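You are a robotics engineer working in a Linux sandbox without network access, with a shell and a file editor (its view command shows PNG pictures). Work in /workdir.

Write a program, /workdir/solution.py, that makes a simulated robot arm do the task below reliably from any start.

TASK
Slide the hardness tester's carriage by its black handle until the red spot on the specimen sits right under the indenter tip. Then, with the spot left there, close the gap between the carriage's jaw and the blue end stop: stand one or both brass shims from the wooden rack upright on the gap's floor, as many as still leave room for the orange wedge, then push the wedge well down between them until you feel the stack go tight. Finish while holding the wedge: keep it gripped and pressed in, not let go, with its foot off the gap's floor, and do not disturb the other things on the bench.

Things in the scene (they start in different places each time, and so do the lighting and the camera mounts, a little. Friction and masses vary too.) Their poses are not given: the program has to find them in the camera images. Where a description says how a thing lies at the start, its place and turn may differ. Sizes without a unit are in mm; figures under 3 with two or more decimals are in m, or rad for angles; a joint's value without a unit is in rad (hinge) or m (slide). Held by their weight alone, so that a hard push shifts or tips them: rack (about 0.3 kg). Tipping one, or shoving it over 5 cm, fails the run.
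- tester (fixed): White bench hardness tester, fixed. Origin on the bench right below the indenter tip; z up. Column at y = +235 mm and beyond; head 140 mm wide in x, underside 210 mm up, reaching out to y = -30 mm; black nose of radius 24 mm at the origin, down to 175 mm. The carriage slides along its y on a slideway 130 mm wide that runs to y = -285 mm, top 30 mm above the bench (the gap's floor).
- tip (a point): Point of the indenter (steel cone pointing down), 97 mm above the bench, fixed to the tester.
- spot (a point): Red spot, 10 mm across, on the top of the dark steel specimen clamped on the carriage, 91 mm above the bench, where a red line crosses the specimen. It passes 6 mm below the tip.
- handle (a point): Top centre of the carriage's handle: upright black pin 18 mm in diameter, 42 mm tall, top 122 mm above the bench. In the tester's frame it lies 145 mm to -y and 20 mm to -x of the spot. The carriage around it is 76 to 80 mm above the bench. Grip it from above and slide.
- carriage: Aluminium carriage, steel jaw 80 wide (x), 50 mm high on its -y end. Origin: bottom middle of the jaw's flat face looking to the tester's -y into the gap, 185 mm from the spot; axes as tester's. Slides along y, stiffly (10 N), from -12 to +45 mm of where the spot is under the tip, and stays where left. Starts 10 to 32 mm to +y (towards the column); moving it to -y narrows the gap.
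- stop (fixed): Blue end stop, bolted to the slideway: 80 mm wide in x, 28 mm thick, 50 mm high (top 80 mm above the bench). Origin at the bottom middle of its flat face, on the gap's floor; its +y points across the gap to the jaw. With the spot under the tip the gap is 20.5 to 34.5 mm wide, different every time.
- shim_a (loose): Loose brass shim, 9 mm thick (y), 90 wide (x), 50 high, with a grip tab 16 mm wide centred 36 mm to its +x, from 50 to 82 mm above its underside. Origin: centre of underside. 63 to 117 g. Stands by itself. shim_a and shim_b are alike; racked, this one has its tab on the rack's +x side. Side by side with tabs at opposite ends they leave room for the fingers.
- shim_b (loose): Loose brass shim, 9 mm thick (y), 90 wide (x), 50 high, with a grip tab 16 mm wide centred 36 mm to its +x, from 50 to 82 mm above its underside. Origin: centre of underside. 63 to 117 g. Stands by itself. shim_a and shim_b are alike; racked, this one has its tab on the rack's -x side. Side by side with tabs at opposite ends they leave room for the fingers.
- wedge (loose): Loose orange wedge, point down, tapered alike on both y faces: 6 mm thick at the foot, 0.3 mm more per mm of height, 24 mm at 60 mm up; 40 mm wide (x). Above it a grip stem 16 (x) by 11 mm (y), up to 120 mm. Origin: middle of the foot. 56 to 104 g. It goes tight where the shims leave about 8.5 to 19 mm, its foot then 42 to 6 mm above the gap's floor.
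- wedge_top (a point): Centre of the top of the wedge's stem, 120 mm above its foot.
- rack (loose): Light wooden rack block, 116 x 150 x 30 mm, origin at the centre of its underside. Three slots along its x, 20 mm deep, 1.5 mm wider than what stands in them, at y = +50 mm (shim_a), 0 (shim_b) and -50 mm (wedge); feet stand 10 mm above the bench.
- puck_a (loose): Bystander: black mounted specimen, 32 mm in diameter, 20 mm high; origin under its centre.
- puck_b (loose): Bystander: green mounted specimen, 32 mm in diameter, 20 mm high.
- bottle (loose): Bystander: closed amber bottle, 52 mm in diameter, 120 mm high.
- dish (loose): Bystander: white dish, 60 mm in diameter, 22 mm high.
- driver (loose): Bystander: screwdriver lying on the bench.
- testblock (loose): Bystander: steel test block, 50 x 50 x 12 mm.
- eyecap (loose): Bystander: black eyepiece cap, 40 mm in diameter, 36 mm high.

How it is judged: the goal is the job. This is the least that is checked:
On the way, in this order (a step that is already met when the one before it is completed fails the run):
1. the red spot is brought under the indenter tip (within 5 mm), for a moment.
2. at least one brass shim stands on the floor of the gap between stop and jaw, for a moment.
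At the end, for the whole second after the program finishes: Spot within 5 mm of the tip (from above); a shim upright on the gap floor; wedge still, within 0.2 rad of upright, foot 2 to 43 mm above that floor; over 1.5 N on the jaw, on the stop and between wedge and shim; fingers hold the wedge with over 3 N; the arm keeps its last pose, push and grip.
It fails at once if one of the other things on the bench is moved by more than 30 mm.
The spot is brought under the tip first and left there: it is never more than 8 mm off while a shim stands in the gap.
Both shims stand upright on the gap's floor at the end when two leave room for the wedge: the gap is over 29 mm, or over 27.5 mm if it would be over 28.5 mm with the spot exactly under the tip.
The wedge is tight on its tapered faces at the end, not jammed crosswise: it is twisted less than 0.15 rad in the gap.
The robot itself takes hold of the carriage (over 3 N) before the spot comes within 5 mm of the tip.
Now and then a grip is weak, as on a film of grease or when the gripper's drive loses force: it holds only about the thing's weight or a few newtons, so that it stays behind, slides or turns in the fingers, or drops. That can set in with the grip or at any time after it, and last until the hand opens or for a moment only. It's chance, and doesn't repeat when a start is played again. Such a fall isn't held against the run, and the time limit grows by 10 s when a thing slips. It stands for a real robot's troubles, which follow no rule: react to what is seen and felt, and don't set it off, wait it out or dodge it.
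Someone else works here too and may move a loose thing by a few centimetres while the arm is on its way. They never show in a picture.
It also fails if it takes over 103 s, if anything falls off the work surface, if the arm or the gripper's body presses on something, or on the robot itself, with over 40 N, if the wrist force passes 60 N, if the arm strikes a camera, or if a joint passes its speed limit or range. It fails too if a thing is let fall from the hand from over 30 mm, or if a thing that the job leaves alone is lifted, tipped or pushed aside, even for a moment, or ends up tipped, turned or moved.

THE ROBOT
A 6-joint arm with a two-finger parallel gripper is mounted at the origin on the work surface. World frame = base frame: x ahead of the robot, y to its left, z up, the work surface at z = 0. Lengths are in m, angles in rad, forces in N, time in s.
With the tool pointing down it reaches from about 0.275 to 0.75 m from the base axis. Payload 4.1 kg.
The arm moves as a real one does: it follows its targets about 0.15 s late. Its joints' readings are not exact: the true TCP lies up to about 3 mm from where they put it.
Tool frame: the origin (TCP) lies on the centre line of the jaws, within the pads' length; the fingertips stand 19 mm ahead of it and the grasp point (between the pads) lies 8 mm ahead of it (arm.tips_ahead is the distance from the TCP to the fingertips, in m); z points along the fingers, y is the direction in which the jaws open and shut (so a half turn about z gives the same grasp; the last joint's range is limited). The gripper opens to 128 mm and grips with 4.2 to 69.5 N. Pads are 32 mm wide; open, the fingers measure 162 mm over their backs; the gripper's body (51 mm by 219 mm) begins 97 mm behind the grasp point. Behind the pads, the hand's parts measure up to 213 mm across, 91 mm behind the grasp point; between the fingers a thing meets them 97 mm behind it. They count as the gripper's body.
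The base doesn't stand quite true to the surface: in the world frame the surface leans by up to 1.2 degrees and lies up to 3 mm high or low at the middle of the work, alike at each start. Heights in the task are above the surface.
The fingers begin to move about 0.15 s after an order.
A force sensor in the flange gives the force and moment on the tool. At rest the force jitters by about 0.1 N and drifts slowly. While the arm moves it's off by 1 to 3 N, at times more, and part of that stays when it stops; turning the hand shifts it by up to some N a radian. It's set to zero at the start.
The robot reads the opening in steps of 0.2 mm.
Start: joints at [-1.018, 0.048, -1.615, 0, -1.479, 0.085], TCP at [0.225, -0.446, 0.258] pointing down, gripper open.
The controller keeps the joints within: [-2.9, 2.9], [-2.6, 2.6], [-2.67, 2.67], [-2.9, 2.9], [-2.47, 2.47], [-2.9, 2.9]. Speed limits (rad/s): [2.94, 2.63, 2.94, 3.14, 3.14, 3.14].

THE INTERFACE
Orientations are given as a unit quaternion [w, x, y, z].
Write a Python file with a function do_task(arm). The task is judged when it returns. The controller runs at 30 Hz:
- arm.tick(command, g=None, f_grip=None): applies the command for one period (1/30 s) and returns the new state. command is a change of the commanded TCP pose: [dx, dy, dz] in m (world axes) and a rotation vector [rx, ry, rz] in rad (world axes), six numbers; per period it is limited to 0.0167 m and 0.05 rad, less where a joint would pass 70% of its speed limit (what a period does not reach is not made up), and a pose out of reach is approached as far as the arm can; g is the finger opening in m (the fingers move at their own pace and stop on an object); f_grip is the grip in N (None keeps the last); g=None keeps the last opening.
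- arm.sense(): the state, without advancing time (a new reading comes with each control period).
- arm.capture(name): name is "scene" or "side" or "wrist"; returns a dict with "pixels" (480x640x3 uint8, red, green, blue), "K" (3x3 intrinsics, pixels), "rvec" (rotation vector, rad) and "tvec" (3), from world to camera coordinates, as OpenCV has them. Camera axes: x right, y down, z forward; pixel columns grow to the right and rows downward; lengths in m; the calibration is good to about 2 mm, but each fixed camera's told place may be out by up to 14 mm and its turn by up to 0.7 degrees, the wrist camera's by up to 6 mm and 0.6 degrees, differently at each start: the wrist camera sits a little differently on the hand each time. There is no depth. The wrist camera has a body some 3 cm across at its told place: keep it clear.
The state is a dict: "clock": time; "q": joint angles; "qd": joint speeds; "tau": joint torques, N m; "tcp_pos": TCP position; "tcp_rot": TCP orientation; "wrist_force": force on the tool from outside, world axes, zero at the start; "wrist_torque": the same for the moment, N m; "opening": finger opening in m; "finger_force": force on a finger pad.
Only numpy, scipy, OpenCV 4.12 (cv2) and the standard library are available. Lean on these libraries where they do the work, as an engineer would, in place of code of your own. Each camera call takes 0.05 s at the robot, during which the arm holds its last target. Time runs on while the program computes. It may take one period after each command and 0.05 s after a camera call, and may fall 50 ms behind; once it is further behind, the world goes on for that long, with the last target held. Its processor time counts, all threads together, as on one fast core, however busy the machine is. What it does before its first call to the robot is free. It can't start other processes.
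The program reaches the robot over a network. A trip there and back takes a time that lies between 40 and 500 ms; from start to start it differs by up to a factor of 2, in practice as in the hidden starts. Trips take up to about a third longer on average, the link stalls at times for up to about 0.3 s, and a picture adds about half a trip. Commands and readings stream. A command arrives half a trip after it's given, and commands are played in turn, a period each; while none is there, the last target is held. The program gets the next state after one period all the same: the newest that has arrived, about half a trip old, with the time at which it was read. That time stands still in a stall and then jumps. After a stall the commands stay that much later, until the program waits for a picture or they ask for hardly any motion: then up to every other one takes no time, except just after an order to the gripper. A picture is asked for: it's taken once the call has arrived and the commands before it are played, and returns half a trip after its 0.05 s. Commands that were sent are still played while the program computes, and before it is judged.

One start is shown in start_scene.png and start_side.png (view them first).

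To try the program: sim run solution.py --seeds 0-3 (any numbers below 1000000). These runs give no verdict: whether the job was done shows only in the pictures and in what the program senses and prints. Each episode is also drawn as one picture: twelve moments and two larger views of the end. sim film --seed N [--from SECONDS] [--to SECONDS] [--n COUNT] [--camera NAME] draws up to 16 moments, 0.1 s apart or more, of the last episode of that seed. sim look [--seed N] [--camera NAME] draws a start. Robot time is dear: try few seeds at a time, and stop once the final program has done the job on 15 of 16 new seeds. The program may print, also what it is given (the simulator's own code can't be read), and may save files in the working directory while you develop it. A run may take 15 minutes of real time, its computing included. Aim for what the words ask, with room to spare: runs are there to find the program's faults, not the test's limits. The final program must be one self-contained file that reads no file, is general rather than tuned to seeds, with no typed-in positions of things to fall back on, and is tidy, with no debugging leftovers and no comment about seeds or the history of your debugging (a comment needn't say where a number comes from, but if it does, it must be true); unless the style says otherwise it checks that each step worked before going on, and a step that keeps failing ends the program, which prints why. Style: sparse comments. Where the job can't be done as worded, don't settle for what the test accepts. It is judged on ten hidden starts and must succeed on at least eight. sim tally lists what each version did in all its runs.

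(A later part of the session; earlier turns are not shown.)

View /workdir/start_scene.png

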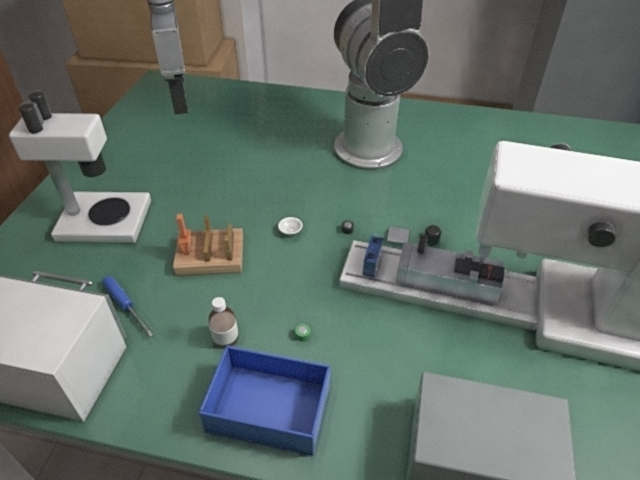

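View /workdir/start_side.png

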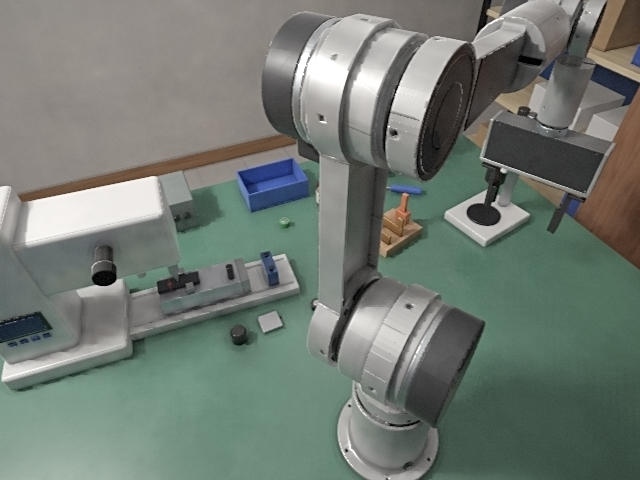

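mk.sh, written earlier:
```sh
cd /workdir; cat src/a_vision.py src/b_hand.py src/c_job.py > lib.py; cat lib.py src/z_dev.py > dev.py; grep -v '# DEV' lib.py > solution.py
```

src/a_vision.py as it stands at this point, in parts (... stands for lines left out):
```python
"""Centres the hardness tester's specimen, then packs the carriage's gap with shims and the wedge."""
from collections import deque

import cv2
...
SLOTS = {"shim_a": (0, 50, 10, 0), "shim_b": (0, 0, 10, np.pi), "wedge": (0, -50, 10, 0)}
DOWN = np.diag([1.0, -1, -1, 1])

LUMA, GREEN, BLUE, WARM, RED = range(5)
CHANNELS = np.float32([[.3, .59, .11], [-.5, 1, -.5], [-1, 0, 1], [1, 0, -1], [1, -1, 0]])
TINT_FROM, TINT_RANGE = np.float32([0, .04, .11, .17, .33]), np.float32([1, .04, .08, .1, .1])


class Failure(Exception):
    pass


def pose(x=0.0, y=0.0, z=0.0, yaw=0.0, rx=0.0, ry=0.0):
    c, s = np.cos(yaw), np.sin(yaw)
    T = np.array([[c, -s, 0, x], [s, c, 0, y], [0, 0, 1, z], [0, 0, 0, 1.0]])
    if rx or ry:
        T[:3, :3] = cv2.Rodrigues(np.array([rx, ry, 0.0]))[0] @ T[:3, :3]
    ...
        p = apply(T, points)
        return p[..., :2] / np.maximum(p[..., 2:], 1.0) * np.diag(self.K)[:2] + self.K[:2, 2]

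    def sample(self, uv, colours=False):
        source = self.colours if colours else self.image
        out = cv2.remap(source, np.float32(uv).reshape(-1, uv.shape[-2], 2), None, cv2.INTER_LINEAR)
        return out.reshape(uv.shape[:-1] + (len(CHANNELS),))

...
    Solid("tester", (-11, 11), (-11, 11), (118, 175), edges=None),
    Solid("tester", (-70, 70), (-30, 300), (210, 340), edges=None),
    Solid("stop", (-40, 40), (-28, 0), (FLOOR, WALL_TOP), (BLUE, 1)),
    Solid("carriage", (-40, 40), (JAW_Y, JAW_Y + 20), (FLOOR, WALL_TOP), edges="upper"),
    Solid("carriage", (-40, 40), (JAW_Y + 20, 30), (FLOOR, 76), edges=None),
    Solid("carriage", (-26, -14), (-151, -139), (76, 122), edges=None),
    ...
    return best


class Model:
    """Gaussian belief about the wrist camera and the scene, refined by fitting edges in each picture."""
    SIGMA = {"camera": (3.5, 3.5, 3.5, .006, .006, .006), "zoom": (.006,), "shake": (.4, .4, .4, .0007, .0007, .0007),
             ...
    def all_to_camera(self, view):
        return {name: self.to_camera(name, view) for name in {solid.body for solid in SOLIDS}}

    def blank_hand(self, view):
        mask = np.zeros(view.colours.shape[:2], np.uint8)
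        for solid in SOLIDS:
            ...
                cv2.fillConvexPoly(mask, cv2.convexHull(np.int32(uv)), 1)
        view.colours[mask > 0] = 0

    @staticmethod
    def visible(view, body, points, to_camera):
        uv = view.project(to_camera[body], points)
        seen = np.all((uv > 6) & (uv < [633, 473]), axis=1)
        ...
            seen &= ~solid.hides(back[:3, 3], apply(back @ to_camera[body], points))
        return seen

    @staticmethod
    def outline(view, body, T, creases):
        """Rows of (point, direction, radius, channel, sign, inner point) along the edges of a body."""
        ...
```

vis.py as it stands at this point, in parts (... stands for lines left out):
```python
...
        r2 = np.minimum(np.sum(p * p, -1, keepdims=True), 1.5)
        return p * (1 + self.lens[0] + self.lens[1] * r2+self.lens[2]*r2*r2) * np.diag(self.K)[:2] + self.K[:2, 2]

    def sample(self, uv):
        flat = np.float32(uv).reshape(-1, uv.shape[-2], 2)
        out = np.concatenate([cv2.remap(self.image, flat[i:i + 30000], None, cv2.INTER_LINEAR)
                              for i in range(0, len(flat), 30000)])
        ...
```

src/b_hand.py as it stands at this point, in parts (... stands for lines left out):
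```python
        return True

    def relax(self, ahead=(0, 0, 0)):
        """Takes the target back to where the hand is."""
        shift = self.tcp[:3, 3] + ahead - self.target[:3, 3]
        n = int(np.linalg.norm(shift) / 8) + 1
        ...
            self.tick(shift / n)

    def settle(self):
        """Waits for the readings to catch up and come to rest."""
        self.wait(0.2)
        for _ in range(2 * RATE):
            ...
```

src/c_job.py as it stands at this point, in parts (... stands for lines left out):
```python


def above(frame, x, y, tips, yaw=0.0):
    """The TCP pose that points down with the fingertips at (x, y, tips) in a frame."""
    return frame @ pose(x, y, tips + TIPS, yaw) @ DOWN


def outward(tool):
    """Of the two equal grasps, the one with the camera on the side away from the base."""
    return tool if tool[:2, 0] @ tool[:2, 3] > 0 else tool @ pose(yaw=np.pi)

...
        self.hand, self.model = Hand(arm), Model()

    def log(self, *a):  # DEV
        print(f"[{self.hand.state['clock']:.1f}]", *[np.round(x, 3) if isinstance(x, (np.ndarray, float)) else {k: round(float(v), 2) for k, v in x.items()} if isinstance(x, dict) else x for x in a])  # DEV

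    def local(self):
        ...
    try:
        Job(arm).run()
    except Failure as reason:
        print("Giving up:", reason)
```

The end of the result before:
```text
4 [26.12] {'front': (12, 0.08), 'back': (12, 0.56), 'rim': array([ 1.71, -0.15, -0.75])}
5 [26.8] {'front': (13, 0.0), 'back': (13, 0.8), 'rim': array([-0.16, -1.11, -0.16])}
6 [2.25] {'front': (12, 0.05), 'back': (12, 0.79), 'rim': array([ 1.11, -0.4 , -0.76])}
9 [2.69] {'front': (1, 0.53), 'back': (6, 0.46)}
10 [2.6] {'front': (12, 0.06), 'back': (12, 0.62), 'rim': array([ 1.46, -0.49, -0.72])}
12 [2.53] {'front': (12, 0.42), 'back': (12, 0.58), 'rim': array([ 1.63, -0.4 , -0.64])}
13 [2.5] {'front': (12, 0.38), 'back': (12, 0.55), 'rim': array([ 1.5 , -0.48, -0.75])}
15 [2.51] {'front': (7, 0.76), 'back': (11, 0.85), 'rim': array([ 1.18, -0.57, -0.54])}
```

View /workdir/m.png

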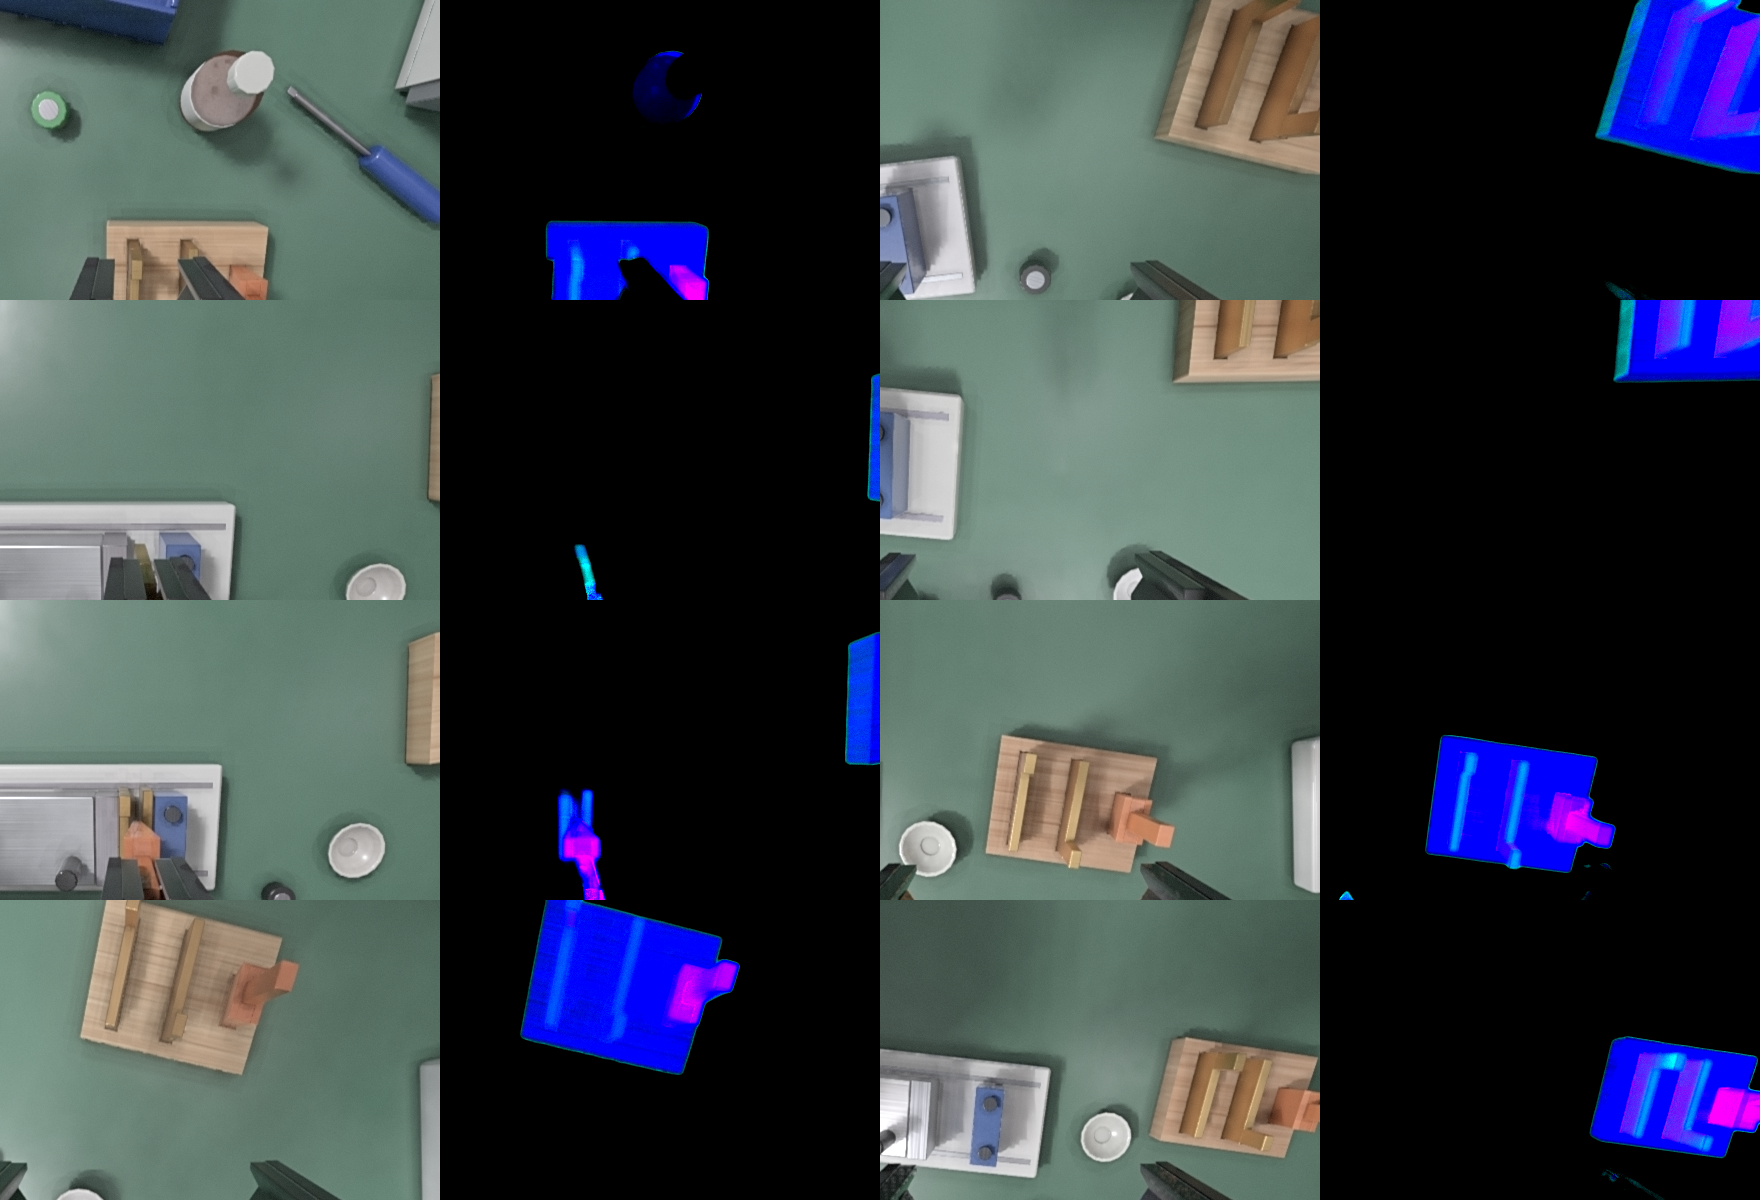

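```bash
cd /workdir; python3 - <<'E'
s=open('src/a_vision.py').read()
s=s.replace("LUMA, GREEN, BLUE, WARM, RED = range(5)","LUMA, GREEN, BLUE, WARM, RED = range(5)")
s=s.replace('(-40, 40), (JAW_Y, JAW_Y + 20), (FLOOR, WALL_TOP)','(-39.5, 39.5), (JAW_Y + .6, JAW_Y + 20.8), (FLOOR, WALL_TOP)').replace("9.2 * np","8.8 * np")
s=s.replace('''    def sample(self, uv, colours=False):
        source = self.colours if colours else self.image
        out = cv2.remap(source,''','''    def sample(self, uv):
        out = cv2.remap(self.image,''')
s=s.replace('''class Failure(Exception):
    pass
''','''class Failure(Exception):
    """The job can't go on."""


class Setback(Exception):
    """A step went wrong and may be tried again."""
''')
a=s.index("    def blank_hand");b=s.index("    @staticmethod\n    def visible")
s=s[:a]+'''    def blank(self, view, bodies):
        """Takes the bodies out of the picture's colours, as they say nothing of what is behind them."""
        for name in bodies:
            box, mask = silhouette(view, name, self.to_camera(name, view))
            view.colours[box][mask] = 0

'''+s[b:]
s=s.replace('''class Model:''','''def silhouette(view, body, T):
    """The slices of the picture that hold a body, and its mask there."""
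    hulls = [cv2.convexHull(np.int32(16 * view.project(T, s.corners))) for s in SOLIDS if s.body == body]
    corners = np.concatenate(hulls)[:, 0] // 16
    low, high = np.clip(corners.min(0), 0, [639, 479]), np.clip(corners.max(0) + 2, 1, [640, 480])
    mask = np.zeros((high - low)[::-1], np.uint8)
    for hull in hulls:
        cv2.fillConvexPoly(mask, np.int32(hull - 16 * low), 1, shift=4)
    return (slice(low[1], high[1]), slice(low[0], high[0])), mask > 0


def best_cover(view, body, T, seats):
    """Of the poses `seats`, the one whose silhouette takes in most of the body's colour, and its share of it."""
    best = (-np.inf, None, 0.0)
    for seat in seats:
        box, mask = silhouette(view, body, T @ seat)
        colour = view.colours[box][..., RED if body == "wedge" else WARM][mask]
        if colour.sum() > best[0]:
            best = colour.sum(), seat, np.sum(colour > 0) / max(np.sum(colour != 0), 40)
    return best[1:]


class Model:''')
open('src/a_vision.py','w').write(s)
E
cat > src/b_hand.py <<'E'


class Hand:
    """The arm's motions. `target` is the commanded TCP pose; `holding` is the opening while it grips a thing."""
    SENSOR_BEHIND = 0.22

    def __init__(self, arm):
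        self.arm = arm
        self.state = arm.sense()
        self.target = tcp_of(self.state)
        self.history = deque([self.state], maxlen=10)
        self.mount = self.holding = None

    @property
    def tcp(self):
        return tcp_of(self.state)

    @property
    def opening(self):
        return 1000 * self.state["opening"]

    def mean(self, key, samples):
        return np.mean([state[key] for state in list(self.history)[-samples:]], 0)

    def force(self, samples=2):
        """The force near the fingertips. Sideways it is taken from the moment, which is steadier in motion."""
        moment = self.mean("wrist_torque", samples) / self.SENSOR_BEHIND
        return np.array([-moment[1], moment[0], self.mean("wrist_force", samples)[2]])

    def tick(self, shift=(0, 0, 0), turn=(0, 0, 0), opening=None, grip=None):
        command = np.r_[np.asarray(shift) / 1000, turn]
        self.state = self.arm.tick(command, g=None if opening is None else opening / 1000, f_grip=grip)
        self.history.append(self.state)
        self.target[:3, 3] += shift
        self.target[:3, :3] = Rotation.from_rotvec(turn).as_matrix() @ self.target[:3, :3]
        if self.holding and self.opening < self.holding - 4:
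            self.holding = None
            raise Setback("it slipped out of the fingers")

    def stalled(self):
        return len(self.history) > 3 and self.history[-4]["clock"] == self.state["clock"]

    def wait(self, seconds):
        for _ in range(round(seconds * RATE)):
            self.tick()

    def move(self, *goals, speed=480.0, opening=None, limit=None):
        """Runs through the goals with rounded corners, backing off if it meets over `limit` from below."""
        steps, end, at, last = np.zeros((3000, 6)), 0, self.target, 0
        for goal in goals:
            delta = np.r_[goal[:3, 3] - at[:3, 3], turn_between(at, goal)]
            length = np.linalg.norm(delta[:3])
            seconds = max(1.57 * length / speed, 1.57 * np.linalg.norm(delta[3:]) / 1.4, np.sqrt(length / 330))
            n = int(seconds * RATE) + 2
            start = end - int(0.3 * min(n, last))
            steps[start:start + n] += np.diff(-0.5 * np.cos(np.linspace(0, np.pi, n + 1)))[:, None] * delta
            end, at, last = start + n, goal, n
        rest = self.force(6)[2]
        for step in steps[:end]:
            while limit and self.stalled():
                self.tick()
            self.tick(step[:3], step[3:], opening)
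            opening = None
            if limit and self.force()[2] - rest > limit:
                self.relax((0, 0, 5))
                raise Setback("something was in the way")
        self.tick(at[:3, 3] - self.target[:3, 3], turn_between(self.target, at))

    def relax(self, ahead=(0, 0, 0)):
        """Takes the target back to where the hand is."""
        shift = self.tcp[:3, 3] + ahead - self.target[:3, 3]
        n = int(np.linalg.norm(shift) / 10) + 1
        for _ in range(n):
            self.tick(shift / n)

    def settle(self, within=2.0):
        """Waits for the readings to catch up and come to rest."""
        for i in range(int(1.5 * RATE)):
            self.tick()
            off = np.linalg.norm((self.tcp - self.target)[:3, 3])
            if i > 4 and off < within and np.abs(self.state["qd"]).max() < .02 and not self.stalled():
                return

    def go(self, *goals, **options):
        self.move(*goals, **options)
        self.settle()

    def feel(self, direction, distance, speed, threshold):
        """Creeps along `direction` until something resists, and takes the load off; False if nothing did."""
        rest, left = self.force(5), distance + 0.4 * speed
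        while left > 0:
            step = 0 if self.stalled() else speed / RATE
            self.tick(direction * step * (left > 0.4 * speed))
            left -= step
            if (rest - self.force()) @ direction > threshold:
                self.tick(direction * (direction @ (self.tcp - self.target)[:3, 3]))
                return True
        return False

    def release(self, opening):
        self.holding = None
        self.tick(opening=opening)
        for _ in range(2 * RATE):
            self.tick()
            if self.opening > opening - 3:
                return

    def grip(self, thickness, force):
        """Closes on a thing, and closes again if the grip is weak."""
        for _ in range(3):
            self.tick(opening=0, grip=force)
            for i in range(int(1.3 * RATE)):
                self.tick()
                if self.mean("finger_force", 4) > 0.8 * force or self.opening < 1:
                    break
            if abs(self.opening - thickness) > 4:
                raise Setback(f"the fingers closed to {self.opening:.0f} mm, not {thickness:.0f}")
            if self.state["finger_force"] > 0.6 * force:
                self.holding = self.opening
                return
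            self.release(thickness + 12)
        raise Setback("the grip stays weak")

    def look(self, camera="wrist"):
        shot = self.arm.capture(camera)
        self.state = self.arm.sense()
        if camera != "wrist":
            return View(shot)
        if self.mount is None:
            self.mount = inv(View(shot).told @ self.tcp)
        return View(shot, self.opening, self.mount)
E
cat > src/c_job.py <<'E'


# For each loose part: where the fingertips go (x, z), its height, its thickness there, and the grip force.
PARTS = {"shim_a": (TAB_X, 61, 82, SHIM, 25), "shim_b": (TAB_X, 61, 82, SHIM, 25), "wedge": (0, 74, 120, 11, 40)}
PIVOT, HEEL = np.array([TAB_X, 0, 71.5]), np.array([-45.0, 0, 0])
CARRY = 135.0
TWO_SHIM_GAP = 27.4


def above(frame, x, y, tips, yaw=0.0):
    """The TCP pose that points down with the fingertips at (x, y, tips) in a frame."""
    return frame @ pose(x, y, tips + TIPS, yaw) @ DOWN


def outward(tool):
    """Of the two equal grasps, the one with the camera on the side away from the base."""
    return tool if tool[:2, 0] @ tool[:2, 3] > 0 else tool @ pose(yaw=np.pi)


def raised(tool, height):
    tool = tool.copy()
    tool[2, 3] = height
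    return tool


def turned(pivot, angle, slide=0.0):
    """How a part moves in its own frame when it slides down between the pads and swings about them."""
    return pose(*pivot) @ pose(ry=-angle) @ pose(*-np.asarray(pivot)) @ pose(z=-slide)


class Job:
    def __init__(self, arm):
        self.hand, self.model = Hand(arm), Model()

    def log(self, *a):  # DEV
        print(f"[{self.hand.state['clock']:.1f}]", *[np.round(x, 3) if isinstance(x, (np.ndarray, float)) else {k: round(float(v), 2) for k, v in x.items()} if isinstance(x, dict) else x for x in a])  # DEV
    def local(self):  # DEV
        return (inv(self.model.frame("tester")) @ self.hand.tcp)[:3, 3]  # DEV
    def attempts(self, what, step, tries=4):
        for _ in range(tries):
            try:
                return step()
            except Setback as reason:
                print(f"{self.hand.state['clock']:.0f} s, {what}: {reason}")
        raise Failure(f"{what} failed {tries} times")

    def on(self, parent):
        return [name for name in PARTS if self.model.seat[name][0] == parent]

    def in_tester(self, name, view=None):
        return inv(self.model.frame("tester")) @ self.model.frame(name, view)

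    def walls(self):
        return self.model["stop"][0], JAW_Y + self.model["carriage"][0]

    def travel(self, goal, **options):
        """Goes straight up clear of the rack and the carriage before it goes across."""
        hand = self.hand
        low = hand.target[2, 3] < 160 and np.linalg.norm((goal - hand.target)[:2, 3]) > 10
        hand.go(*[raised(hand.target, 170)] * int(low), goal, **options)

    def overview(self, y=-195, tips=160):
        self.travel(outward(above(self.model.frame("tester"), -50, y, tips)))
        return self.hand.look()

    def fit_tester(self, view, *more):
        return self.model.fit(view, ["tester", "stop", "carriage", *self.on("tester"), *more], (4, 3, 2))

    # Finding things

    def survey(self):
        hand, model = self.hand, self.model
        views = [hand.look("scene"), hand.look("side")]
        score, tester = max((rough_pose(v, BLUE, TESTER_PROBES, (0, -226, 65), 12) for v in views), key=lambda r: r[0])
        if score < 0.35:
            raise Setback("the tester isn't seen")
        self.sight_rack(views[0])
        model.reset("tester", tester)
        view = self.overview(-215, 190)
        q = model.calibrate(view)
        self.log("rough", score, tester, "cal", q, model["camera"])  # DEV
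        if q < 0.5:
            raise Setback("the fingers aren't seen clearly")
        model.blank(view, HAND_PARTS)
        model.reset("tester", locate(view, model.to_camera("bench", view), TESTER_PROBES, tester, 40, .13, 4)[1])
        seen = model.fit(view, ["tester", "stop"], (12, 7, 3, 2))
        self.log(seen)  # DEV
        if min(seen.values()) < 0.5:
            raise Setback("the tester's outline doesn't fit")
        self.measure_spot(view)

    def sight_rack(self, scene):
        score, rack = rough_pose(scene, WARM, RACK_PROBES, (0, 0, 35), 30)
        self.log("rack rough", score, rack)  # DEV
        if score < 0.3:
            raise Setback("the rack isn't seen")
        self.model.reset("rack", [*rack[:2], 0, rack[2]])

    def measure_spot(self, view):
        model = self.model
        offset = model.spot_offset(view)
        if offset is None:
            raise Setback("the red spot isn't seen")
        model.reset("carriage", offset, [0.5])
        q = model.fit(view, ["carriage"], (3, 2))  # DEV
        model.fit(view, ["carriage"], (3, 2)) if False else None  # DEV
        self.log("spot", offset, model["carriage"], model["stop"], q, model["tester"], model["bench"], model["camera"], model["zoom"])  # DEV

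    def refit_rack(self):
        """Looks for the rack, which may have been moved; False if too little of it is seen."""
        model, view = self.model, self.hand.look()
        model.blank(view, HAND_PARTS)
        old = model["rack"]
        _, rack = locate(view, model.to_camera("bench", view), RACK_PROBES, old[[0, 1, 3]], 65, .33, 5)
        for start in (old, [*rack[:2], 0, rack[2]]):
            trial = copy.deepcopy(model)
            trial.reset("rack", start)
            q = trial.fit(view, ["rack"], (10, 6, 3, 2))["rack"]
            self.log("rack", q, trial["rack"], trial["rack"] - old)  # DEV
            if q > 0.75 and np.linalg.norm(trial["rack"][:2] - rack[:2]) < 15:
                self.model = trial
                return view
        return None

    # The carriage

    def centre_spot(self):
        hand, model = self.hand, self.model
        try:
            self.travel(above(model.frame("carriage"), *HANDLE, 145, -np.pi / 2), opening=46)
            q = self.fit_tester(hand.look())
            self.log(q, model["carriage"], model["stop"], model["camera"])  # DEV
            hand.go(above(model.frame("carriage"), *HANDLE, 92, -np.pi / 2), speed=110, limit=12)
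            hand.grip(18, 50)
            along, travel = model.frame("tester")[:3, 1], -model["carriage"][0]
            goal = along @ hand.tcp[:3, 3] + travel
            for _ in range(2):
                left = goal - along @ hand.tcp[:3, 3]
                if abs(left) > 0.4:
                    hand.move(pose(*along * np.clip(left, -abs(travel) - 3, abs(travel) + 3)) @ hand.target, speed=45)
                    hand.settle(within=6)
            self.log("slid", goal - along @ hand.tcp[:3, 3], hand.opening, hand.state["finger_force"], hand.force())  # DEV
            hand.relax()
        finally:
            hand.release(36)
            view = self.overview()
            model.fit(view, ["tester", "stop"], (4, 3, 2))
            self.measure_spot(view)
        if abs(model["carriage"][0]) > 1.5:
            raise Setback(f"the spot is {model['carriage'][0]:.1f} mm off")

    # Taking a part

    def upright(self, name):
        """The part's frame as it will be once the pads have set it straight."""
        x, z = PARTS[name][:2]
        bench = self.model.frame("bench")
        T = inv(bench) @ self.model.frame(name)
        return bench @ pose(*apply(T, (x, 0, z + 10)), np.arctan2(T[1, 0], T[0, 0])) @ pose(-x, 0, -z - 10)

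    def grasp_of(self, name, clear=0.0):
        x, z = PARTS[name][:2]
        return outward(above(self.upright(name), x, 0, z + clear))

    def approach_rack(self, name):
        """Closes in from above, looking again at each stage."""
        hand = self.hand
        near = PARTS[name][2] - PARTS[name][1] + 14
        self.travel(raised(self.grasp_of(name), 180), opening=34)
        for _ in range(6):
            view = self.refit_rack()
            if view is None:
                self.travel(outward(above(self.model.frame("rack"), -50, 0, 220)))
                if self.refit_rack() is None:
                    self.sight_rack(hand.look("scene"))
                self.travel(raised(self.grasp_of(name), 180))
                continue
            goal = self.grasp_of(name, near)
            off = (goal - hand.target)[:3, 3]
            if np.linalg.norm(off[:2]) < 5 and off[2] > -20:
                q = self.model.fit(view, [name], (3, 2))
                self.log(name, q, self.model[name])  # DEV
                return
            if np.linalg.norm(off[:2]) > 8:
                self.travel(raised(goal, max(hand.target[2, 3], 170)))
            if np.linalg.norm(off[:2]) < 30:
                hand.go(goal, speed=200, limit=12)
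        raise Setback("the rack can't be pinned down")

    def pick(self, name):
        hand = self.hand
        _, z, height, thickness, force = PARTS[name]
        if name in self.on("rack"):
            self.approach_rack(name)
        elif hand.target[2, 3] > self.grasp_of(name, height - z)[2, 3]:
            self.travel(self.grasp_of(name, height - z + 14), opening=26)
        grasp = self.grasp_of(name)
        hand.go(grasp, speed=80, limit=10)
        hand.grip(thickness, force)
        self.log("grip", hand.opening, hand.state["finger_force"], (hand.tcp - grasp)[:3, 3], hand.force())  # DEV
        held = inv(grasp) @ self.upright(name)
        held[[0, 2], 3] += (inv(hand.tcp) @ grasp)[[0, 2], 3]
        self.came_from = self.model.seat[name]
        self.model.attach(name, "tool", held, (1, .3, 1, .01, .007, .01))
        return held

    def carry(self, name, held, seat):
        """Takes the part up and over its seat in the gap, and sees how it sits in the fingers by then."""
        hand, model = self.hand, self.model
        goal = model.frame("tester") @ raised(seat, CARRY) @ inv(held)
        hand.move(hand.target @ pose(z=-24), speed=90)
        hand.go(raised(hand.target, goal[2, 3]), goal)
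        return self.see_in_hand(name, held)

    def see_in_hand(self, name, held):
        """The angle by which the part has swung between the pads, and how far it has slid."""
        model, view = self.model, self.hand.look()
        model.blank(view, [*HAND_PARTS, *self.on("tester")])
        if name == "wedge":
            pivot, angles, slides = (0, 0, 97), np.arange(-.24, .25, .04), range(-4, 44, 4)
        else:
            pivot, angles, slides = PIVOT, np.arange(-.12, 1.1, .03), (0,)
        slips = [(a, s) for a in angles for s in slides]
        seats = [held @ turned(pivot, *slip) for slip in slips]
        seat, share = best_cover(view, name, model.to_camera("tool", view), seats)
        angle, slide = slips[[s is seat for s in seats].index(True)]
        model.attach(name, "tool", seat, (1.5, .3, 4, .01, .007, .04))
        q = self.fit_tester(view, name)
        self.log("in hand", name, angle, slide, share, q, model[name], self.hand.opening, self.hand.state["finger_force"])  # DEV
        return angle, slide, view

    def refind(self, name):
        """Lets go and finds where the part has ended up."""
        hand, model = self.hand, self.model
        hand.release(30)
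        near_rack = np.linalg.norm(hand.tcp[:2, 3] - model["rack"][:2]) < 120
        if near_rack:
            model.attach(name, "rack", pose(*SLOTS[name]), (3, 1, 2, .02, .03, .04))
        else:
            self.see_in_gap(name, wide=True)

    def see_in_gap(self, name, seat=None, wide=False):
        model, view = self.model, self.overview()
        model.blank(view, [*HAND_PARTS, *(other for other in self.on("tester") if other != name)])
        stop, jaw = self.walls()
        seats = [seat]
        if wide:
            heights = range(0, 50, 7) if name == "wedge" else (0,)
            leans = (0,) if name == "wedge" else np.arange(-.4, .41, .1)
            seats = [pose(x, y, FLOOR + z, SLOTS[name][3], lean) for x in range(-24, 25, 4)
                     for y in np.arange(stop + 4, jaw - 3, 2) for z in heights for lean in leans]
        seat, share = best_cover(view, name, model.to_camera("tester", view), seats)
        model.attach(name, "tester", seat, (3, 2, 4, .04, .06, .05) if wide else (1.5, 1, .3, .015, .008, .005))
        q = self.fit_tester(view)
        self.log("in gap", name, share, q, seat[:3, 3], model[name], self.walls())  # DEV
        if share < 0.6 or q[name] < 0.5:
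            if not wide:
                return self.see_in_gap(name, wide=True)
            raise Failure(f"{name} is lost")

    # The shims

    def stand_shim(self, name, side):
        """Stands a shim on the gap's floor, flat against the jaw (side +1) or the stop (side -1)."""
        hand = self.hand
        in_gap = name in self.on("tester")
        try:
            held = self.pick(name)
            wall = self.walls()[side > 0]
            seat = pose(0, wall - side * 8.5, FLOOR, SLOTS[name][3])
            angle = 0 if in_gap else self.carry(name, held, seat)[0]
            if angle > 0.08:
                self.set_down_swung(held, seat, angle)
                raise Setback("it swung in the fingers")
            seat = self.set_down(held, side, SLOTS[name][3])
        except Setback:
            if name in self.on("tool"):
                self.refind(name)
            else:
                hand.release(30)
                if in_gap:
                    self.see_in_gap(name, wide=True)
            raise
        hand.release(24)
        self.see_in_gap(name, seat)
        shim = self.in_tester(name)
        slack = side * (self.walls()[side > 0] - apply(shim, [(-20, 0, 50), (20, 0, 50)])[:, 1]) - SHIM / 2
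        self.log("slack", slack)  # DEV
        room = np.diff(self.walls())[0] - SHIM * self.shims - 6
        if shim[2, 2] < np.cos(.1) or abs(shim[0, 3]) > 6 or slack.max() > (room - 1) / self.shims:
            raise Setback("it doesn't stand flat against its wall")

    def set_down(self, held, side, yaw):
        hand, tester = self.hand, self.model.frame("tester")
        wall, up = self.walls()[side > 0], tester[:3, 2]

        def at(gap, height):
            return tester @ pose(0, wall - side * (SHIM / 2 + gap), FLOOR + height, yaw) @ inv(held)

        if hand.target[2, 3] > at(4, 30)[2, 3]:
            hand.move(at(4, 62), speed=200)
            hand.go(at(2.5, 3), speed=75, limit=7)
        else:
            hand.go(hand.target @ pose(z=-3), at(2.5, 3), speed=40)
        if not hand.feel(side * tester[:3, 1], 6, 4, 1.0):
            raise Setback("the wall wasn't felt")
        self.log("wall", self.local(), wall - side * 4.5, hand.force())  # DEV
        hand.wait(.2)
        if not hand.feel(-up, 9, 5, 4):
            raise Setback("the floor wasn't felt")
        hand.wait(.15)
        self.log("floor", self.local(), (inv(tester) @ hand.tcp @ held)[:3, 3], hand.force())  # DEV
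        return pose(0, wall - side * SHIM / 2, FLOOR, yaw)

    def set_down_swung(self, held, seat, angle):
        """Lands a swung shim on its low corner and, barely gripping it, rocks it down on to its underside."""
        hand, tester = self.hand, self.model.frame("tester")

        def at(swing, lift=0.0):
            heel = apply(turned(PIVOT, swing), HEEL)
            return tester @ seat @ pose(*HEEL - heel + [0, 0, lift]) @ inv(held)

        hand.move(raised(at(angle), hand.target[2, 3]))
        hand.go(at(angle, 14), speed=70, limit=7)
        hand.feel(-tester[:3, 2], 26, 10, 2.5)
        lift = (hand.tcp - at(angle))[2, 3]
        self.log("heel", lift, hand.force())  # DEV
        hand.tick(grip=4.2)
        swings = np.linspace(angle, 0, int(RATE * 2.5 * angle) + 8)[1:]
        for swing in swings:
            hand.tick((at(swing, lift * swing / angle) - hand.target)[:3, 3])
        hand.settle()

    # The wedge

    def slot(self):
        """The y of the two faces that the wedge goes between."""
        low, high = self.walls()
        middle = (low + high) / 2
        for name in self.on("tester"):
            if name != "wedge":
                ys = apply(self.in_tester(name), [(-20, 0, 50), (20, 0, 50)])[:, 1]
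                low, high = (ys.max() + SHIM / 2, high) if ys.mean() < middle else (low, ys.min() - SHIM / 2)
        return low, high

    def drive_wedge(self):
        hand = self.hand
        try:
            if "wedge" in self.on("tool"):
                held = inv(hand.tcp) @ self.model.frame("wedge", hand.look())
            else:
                in_gap = "wedge" in self.on("tester")
                held = self.pick("wedge")
                if not in_gap:
                    self.enter(held)
            self.press(held)
        except Setback:
            if "wedge" in self.on("tool"):
                self.refind("wedge")
            else:
                hand.release(30)
            raise

    def enter(self, held):
        """Threads the wedge's foot into the slot."""
        hand, model = self.hand, self.model
        view = self.carry("wedge", held, pose(0, np.mean(self.slot())))[2]
        for aside in (0, 1.2, -1.2, 0):
            for height in (12, 4):
                miss = np.array([0, np.mean(self.slot()) + aside, WALL_TOP + height]) - self.in_tester("wedge", view)[:3, 3]
                hand.go(pose(*model.frame("tester")[:3, :3] @ miss) @ hand.target, speed=130, limit=7)
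                if height > 4:
                    view = self.see_in_hand("wedge", held)[2]
                else:
                    view.tool = hand.tcp
            self.log("slot", self.slot(), self.in_tester("wedge", view)[:3, 3])  # DEV
            if not hand.feel(-model.frame("tester")[:3, 2], 10, 8, 4):
                return
            view.tool = hand.tcp
            if self.in_tester("wedge", view)[2, 3] < WALL_TOP - 4:
                return
            self.log("on rim", self.in_tester("wedge", view)[:3, 3])  # DEV
        hand.go(hand.target @ pose(z=-6))
        raise Failure("the wedge doesn't find the slot")

    def press(self, held):
        """Pushes the wedge down until the stack is tight, yielding sideways so that both walls bear."""
        hand, model = self.hand, self.model
        tester = model.frame("tester")
        across, up = tester[:3, 1], tester[:3, 2]
        in_hand = model.seat["wedge"][1] @ pose(*model["wedge"])
        tight = WALL_TOP - (np.diff(self.walls())[0] - SHIM * self.shims - 6) / 0.3
        rest, firm_at = hand.force(8), None
        for _ in range(12 * RATE):
            foot = (inv(tester) @ hand.tcp @ in_hand)[2, 3]
            force = hand.force(3) - rest
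            if force[2] > 4 and firm_at is None:
                firm_at = foot
            if force[2] > 11 or foot < max(tight - 8, FLOOR + 3) or (firm_at is not None and foot < firm_at - 3):
                break
            speed = 3.5 if foot < tight + 8 or force[2] > 3 else 12
            if hand.stalled():
                hand.tick()
            else:
                hand.tick((np.clip(0.3 * force @ across, -1.5, 1.5) * across - speed * up) / RATE)
        for _ in range(int(0.7 * RATE)):
            hand.tick(np.clip(0.2 * (hand.force(3) - rest) @ across, -1, 1) * across / RATE)
        _, slide, view = self.see_in_hand("wedge", held)
        hand.wait(0.2)
        force, wedge, offset = hand.force(4) - rest, self.in_tester("wedge", view), model.spot_offset(view)
        self.log("END", force, "tight", tight, firm_at, foot, wedge[:3, 3], Rotation.from_matrix(wedge[:3, :3]).as_rotvec(), "spot", offset, hand.state["finger_force"])  # DEV
        if offset is not None and abs(offset) > 4.5:
            raise Failure(f"the spot has been pushed {offset:.1f} mm off")
        if force[2] < 6 or hand.state["finger_force"] < 15:
            raise Setback("the wedge isn't held pressed in")
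        print(f"Done: {self.shims} shim(s), wedge pressed in with {force[2]:.0f} N, "
              f"its foot {wedge[2, 3] - FLOOR:.0f} mm above the floor")

    def run(self):
        self.attempts("finding the tester", self.survey, 3)
        self.attempts("centring the spot", self.centre_spot)
        self.shims = 2 if np.diff(self.walls())[0] > TWO_SHIM_GAP else 1
        self.log("gap", np.diff(self.walls()))  # DEV
        if self.shims == 2:
            self.attempts("placing shim_a", lambda: self.stand_shim("shim_a", 1))
        self.attempts("placing shim_b", lambda: self.stand_shim("shim_b", -1))
        self.attempts("driving the wedge", self.drive_wedge)


def do_task(arm):
    try:
        Job(arm).run()
    except Failure as reason:
        print("Giving up:", reason)
E
sed -i 's/^from collections import deque/import copy\nfrom collections import deque/' src/a_vision.py
python3 - <<'E'
s=open('src/c_job.py').read()
s=s.replace('''        q = model.fit(view, ["carriage"], (3, 2))  # DEV
        model.fit(view, ["carriage"], (3, 2)) if False else None  # DEV
''','''        q = model.fit(view, ["carriage"], (3, 2))
''')
open('src/c_job.py','w').write(s)
E
sh mk.sh; sim run dev.py --seeds 0-1
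```

```text
seed 0: ran (61.59 s, 1.32 s of it while the program computed)
  peaks (forces smoothed over 0.04 s; joint_speed as a share of its limit): {'wrist_N': 41.96, 'joint_speed': 0.47}
  printed:
    [0.4] rack rough 0.597 [ 432.51  -249.826   -0.142]
    [2.8] rough 0.658 [436.85  251.504  -0.142] cal 0.8 [ 2.11   2.937 -1.447 -0.007 -0.005 -0.003]
    [2.8] {'tester': 0.84, 'stop': 0.95}
    [2.8] spot 21.808 [21.673] [-207.536] {'carriage': 1.0} [451.283 247.659  -0.116] [-0.25  -0.005 -0.   ] [ 1.955  2.92  -1.072 -0.007 -0.005 -0.003] [0.001]
    [5.3] {'tester': 1.0, 'stop': 0.76, 'carriage': 0.96} [21.978] [-207.355] [ 3.169  3.804 -0.744 -0.007 -0.    -0.009]
    [8.5] slid -0.301 17.019 50.001 [-0.582 10.235  3.644]
    [11.8] spot 0.406 [-0.117] [-207.251] {'carriage': 0.95} [449.921 246.386  -0.115] [-2.045 -0.01   0.006] [ 3.167  3.645 -0.428 -0.007 -0.001 -0.009] [0.007]
    [11.8] gap [22.135]
    [13.6] rack 0.431 [ 434.612 -251.898    0.213   -0.148] [ 2.102 -2.071  0.213 -0.006]
    [13.6] rack 0.985 [ 446.184 -253.681    0.35    -0.146] [13.674 -3.854  0.35  -0.005]
    [15.4] rack 1.0 [ 446.408 -253.993    0.615   -0.145] [ 0.224 -0.312  0.265  0.001]
    [15.4] shim_b {'shim_b': 0.82} [ 0.342 -0.06  -0.045  0.003 -0.005 -0.   ]
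    [17.0] grip 8.784 24.982 [ 0.323 -0.463  0.64 ] [-0.764  0.016 -0.232]
    [19.7] in hand shim_b 0.09 0 0.79 {'tester': 0.91, 'stop': 1.0, 'carriage': 0.95, 'shim_b': 0.82} [ 0.123  0.006 -1.512 -0.002 -0.     0.019] 8.784 24.982
    [24.8] heel -5.536 [-5.439  0.845 19.956]
    [27.5] in gap shim_b 0.858 {'tester': 0.88, 'stop': 0.94, 'carriage': 0.9, 'shim_b': 0.74} [   0.    -201.235   30.   ] [ 1.511  2.471 -2.516  0.017  0.063  0.001] (np.float64(-207.2250478228035), np.float64(-185.59041383365567))
    27 s, placing shim_b: it swung in the fingers
    [30.4] grip 8.784 24.972 [ 0.364 -0.411  0.656] [-1.201 -0.008  0.072]
    [31.8] wall [ -35.416 -202.36   113.875] -202.725 [-1.237  1.718 -0.518]
    [33.7] floor [ -35.288 -202.674  107.91 ] [   0.399 -202.685   27.295] [-5.104  4.35  18.899]
    [35.4] in gap shim_b 0.798 {'tester': 0.88, 'stop': 1.0, 'carriage': 0.95, 'shim_b': 0.9} [   0.    -202.725   30.   ] [-0.321  0.535 -0.028 -0.003  0.006 -0.   ] (np.float64(-207.19566870802706), np.float64(-185.63786374066922))
    [35.4] slack [-0.316 -0.201]
    [37.4] rack 0.793 [ 445.867 -253.915    0.792   -0.145] [-0.426  0.051  0.019 -0.001]
    [37.4] wedge {'wedge': 0.9} [-0.107  0.47  -0.001  0.003  0.012  0.   ]
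    [39.8] grip 10.797 39.945 [ 0.344 -0.574  0.697] [-0.75  -0.391  0.831]
    [42.6] in hand wedge -0.16 -4 0.76 {'tester': 0.87, 'stop': 0.81, 'carriage': 1.0, 'shim_b': 0.77, 'wedge': 0.23} [ 0.169 -0.006  0.555 -0.    -0.    -0.003] 10.98 9.534
    [43.9] in hand wedge -0.2 20 0.908 {'tester': 0.55, 'stop': 0.82, 'carriage': 0.96, 'shim_b': 0.67, 'wedge': 0.29} [ 1.444 -0.065 -0.323 -0.001  0.002  0.017] 10.98 9.534
    [44.7] slot (np.float64(-198.33074509486767), np.float64(-185.600972500787)) [  -1.122 -192.327   82.616]
    [52.2] in hand wedge -0.2 12 0.938 {'tester': 0.66, 'stop': 0.87, 'carriage': 0.9, 'shim_b': 0.6, 'wedge': 0.29} [ 1.432 -0.06  -0.034 -0.001  0.002  0.002] 10.98 9.534
    [52.5] END [ 0.095  0.022 -0.247] tight 58.204 None 50.134 [   1.535 -192.016   57.394] [ 0.003  0.199 -0.002] spot 1.164 9.534
    [54.4] in gap wedge 0.861 {'tester': 0.9, 'stop': 0.77, 'carriage': 0.94, 'shim_b': 0.81, 'wedge': 0.53} [  20.    -193.127   37.   ] [-0.617  1.932  6.889  0.013  0.012 -0.006] (np.float64(-207.1107612928002), np.float64(-185.57284936401982))
    54 s, driving the wedge: the wedge isn't held pressed in
    [56.9] grip 10.797 46.013 [0.731 0.087 1.327] [-5.626  3.067  2.847]
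    [57.8] in hand wedge -0.2 -4 0.985 {'tester': 0.98, 'stop': 0.89, 'carriage': 0.75, 'shim_b': 0.57, 'wedge': 0.25} [ 0.485 -0.009 -0.148 -0.     0.     0.017] 10.797 46.676
    [58.1] END [-1.446  1.162  4.047] tight 58.207 43.882 43.882 [   1.447 -192.271   49.707] [-0.     0.214  0.012] spot 1.677 46.675
    [60.0] in gap wedge 0.82 {'tester': 0.9, 'stop': 1.0, 'carriage': 0.92, 'shim_b': 0.73, 'wedge': 0.45} [  20.    -193.102   30.   ] [-1.192  2.38   1.333  0.     0.014 -0.019] (np.float64(-207.08921157721275), np.float64(-185.5229675941864))
    Giving up: wedge is lost
    d/run_2235059.pkl
seed 1: ran (77.02 s, 2.8 s of it while the program computed)
  peaks (forces smoothed over 0.04 s; joint_speed as a share of its limit): {'wrist_N': 12.9, 'joint_speed': 0.48}
  printed:
    [0.3] rack rough 0.624 [ 587.691 -237.066   -0.208]
    [2.9] rough 0.716 [409.975 300.931   0.125] cal 1.0 [-3.666  2.027 -1.208 -0.003 -0.003 -0.001]
    [2.9] {'tester': 0.85, 'stop': 1.0}
    [2.9] spot 21.827 [21.782] [-214.15] {'carriage': 0.98} [419.637 303.902   0.113] [-0.68  -0.005  0.003] [-3.787  1.861 -0.699 -0.003 -0.004 -0.001] [0.001]
    [5.4] {'tester': 0.96, 'stop': 0.98, 'carriage': 0.93} [22.24] [-213.729] [-3.196  2.383 -0.859 -0.003 -0.002 -0.004]
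    [8.6] slid -0.366 17.019 50.0 [-3.961  9.761  6.806]
    [11.7] spot 0.047 [-0.094] [-213.713] {'carriage': 0.86} [419.181 302.902   0.112] [-1.898 -0.005  0.007] [-3.146  2.3   -0.614 -0.003 -0.002 -0.004] [0.003]
    [11.7] gap [28.619]
    [14.0] rack 0.314 [ 587.89  -246.372    0.71    -0.229] [ 0.2   -9.305  0.71  -0.021]
    [14.0] rack 0.672 [ 564.656 -241.136    0.949   -0.225] [-23.034  -4.069   0.949  -0.016]
    [15.7] rack 0.316 [ 585.86  -245.173    0.783   -0.222] [-1.831 -8.106  0.783 -0.014]
    [15.7] rack 1.0 [ 570.481 -241.768    0.806   -0.225] [-17.209  -4.701   0.806  -0.017]
    [17.3] rack 0.897 [ 570.628 -242.428    1.138   -0.227] [ 0.147 -0.66   0.332 -0.002]
    [18.8] rack 0.632 [ 565.576 -241.059    1.614   -0.227] [-5.052  1.368  0.476 -0.   ]
    [18.8] rack 0.483 [ 568.511 -239.911    0.854   -0.272] [-2.117  2.516 -0.284 -0.045]
    [20.8] rack 1.0 [ 570.509 -241.677    1.204   -0.224] [-0.119  0.751  0.066  0.003]
    [22.5] rack 0.898 [ 570.615 -242.43     1.265   -0.225] [ 0.106 -0.753  0.061 -0.002]
    [24.0] rack 0.579 [ 565.425 -241.163    1.649   -0.224] [-5.191  1.267  0.384  0.002]
    [24.0] rack 0.579 [ 565.359 -241.308    0.796   -0.225] [-5.256  1.122 -0.468  0.   ]
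    [26.0] rack 1.0 [ 570.575 -241.673    1.237   -0.224] [-0.04   0.757 -0.027  0.002]
    [27.7] rack 0.898 [ 570.636 -242.419    1.266   -0.225] [ 0.06  -0.746  0.029 -0.002]
    29 s, placing shim_a: the rack can't be pinned down
    [30.2] rack 0.949 [ 570.507 -242.397    1.226   -0.225] [-0.128  0.021 -0.04   0.001]
    [31.3] rack 0.569 [ 568.621 -239.858    1.704   -0.272] [-1.886  2.539  0.478 -0.047]
    [31.3] rack 0.534 [ 568.407 -239.907    0.804   -0.273] [-2.1    2.49  -0.422 -0.048]
    [33.4] rack 1.0 [ 570.534 -241.612    1.236   -0.223] [0.027 0.785 0.011 0.001]
    [35.0] rack 0.915 [ 570.643 -242.405    1.256   -0.226] [ 0.109 -0.793  0.02  -0.003]
    [36.5] rack 0.561 [ 565.409 -241.15     1.6     -0.224] [-5.235  1.255  0.344  0.001]
    [36.5] rack 0.579 [ 565.323 -241.309    0.826   -0.225] [-5.32   1.096 -0.43   0.001]
    [38.5] rack 1.0 [ 570.526 -241.628    1.226   -0.224] [-0.117  0.777 -0.03   0.002]
    [40.2] rack 0.898 [ 570.631 -242.408    1.264   -0.226] [ 0.105 -0.78   0.038 -0.002]
    [41.7] rack 0.632 [ 565.507 -241.008    1.628   -0.227] [-5.124  1.4    0.364 -0.001]
    [41.7] rack 0.614 [ 565.421 -241.15     0.944   -0.227] [-5.21   1.259 -0.32  -0.001]
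    [43.7] rack 1.0 [ 570.518 -241.622    1.213   -0.224] [-0.112  0.786 -0.051  0.003]
    45 s, placing shim_a: the rack can't be pinned down
    [45.7] rack 0.847 [ 570.747 -242.381    1.338   -0.224] [ 0.229 -0.759  0.125 -0.001]
    [47.2] rack 0.614 [ 565.479 -241.131    1.587   -0.226] [-5.269  1.25   0.249 -0.001]
    [47.2] rack 0.614 [ 565.325 -241.374    0.734   -0.225] [-5.422  1.007 -0.604 -0.001]
    [49.3] rack 1.0 [ 570.532 -241.59     1.285   -0.224] [-0.216  0.791 -0.053  0.   ]
    [51.0] rack 0.898 [ 570.684 -242.363    1.357   -0.226] [ 0.152 -0.773  0.072 -0.002]
    [52.2] rack 0.569 [ 568.758 -240.044    1.658   -0.27 ] [-1.926  2.319  0.3   -0.045]
    [52.2] rack 0.561 [ 565.133 -241.385    0.802   -0.225] [-5.551  0.978 -0.555  0.001]
    [54.2] rack 1.0 [ 570.507 -241.596    1.23    -0.223] [-0.177  0.767 -0.127  0.002]
    [55.9] rack 0.898 [ 570.531 -242.404    1.138   -0.225] [ 0.024 -0.808 -0.092 -0.001]
    [57.0] rack 0.5 [ 568.541 -239.704    1.602   -0.273] [-1.99   2.7    0.464 -0.048]
    [57.0] rack 0.483 [ 568.438 -240.       0.676   -0.272] [-2.093  2.403 -0.462 -0.047]
    [59.0] rack 1.0 [ 570.52  -241.58     1.212   -0.224] [-0.011  0.824  0.074  0.001]
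    61 s, placing shim_a: the rack can't be pinned down
    [61.1] rack 0.847 [ 570.665 -242.346    1.287   -0.225] [ 0.146 -0.766  0.074 -0.001]
    [62.3] rack 0.466 [ 568.654 -239.961    1.623   -0.271] [-2.011  2.385  0.336 -0.047]
    [62.3] rack 0.596 [ 565.182 -241.375    0.847   -0.226] [-5.484  0.971 -0.439 -0.001]
    [64.3] rack 1.0 [ 570.496 -241.59     1.264   -0.224] [-0.169  0.756 -0.022  0.001]
    [65.9] rack 0.966 [ 570.548 -242.368    1.199   -0.226] [ 0.052 -0.778 -0.065 -0.002]
    [67.1] rack 0.483 [ 568.698 -239.686    1.697   -0.273] [-1.85   2.682  0.497 -0.047]
    [67.1] rack 0.579 [ 565.048 -241.358    0.869   -0.224] [-5.5    1.01  -0.33   0.002]
    [69.1] rack 1.0 [ 570.541 -241.574    1.176   -0.224] [-0.007  0.795 -0.024  0.001]
    [70.8] rack 0.949 [ 570.58  -242.368    1.235   -0.225] [ 0.04  -0.794  0.059 -0.001]
    [72.0] rack 0.517 [ 568.53  -239.674    1.66    -0.274] [-2.05   2.694  0.426 -0.048]
    [72.0] rack 0.614 [ 565.104 -241.301    0.861   -0.225] [-5.477  1.067 -0.374  0.   ]
    [74.1] rack 1.0 [ 570.505 -241.575    1.262   -0.224] [-0.075  0.793  0.028  0.001]
    76 s, placing shim_a: the rack can't be pinned down
    Giving up: placing shim_a failed 4 times
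    d/run_2235197.pkl
seed 0 drawn, picture: /workdir/pics/film_7_0.png
seed 1 drawn, picture: /workdir/pics/film_7_1.png
2 run
```

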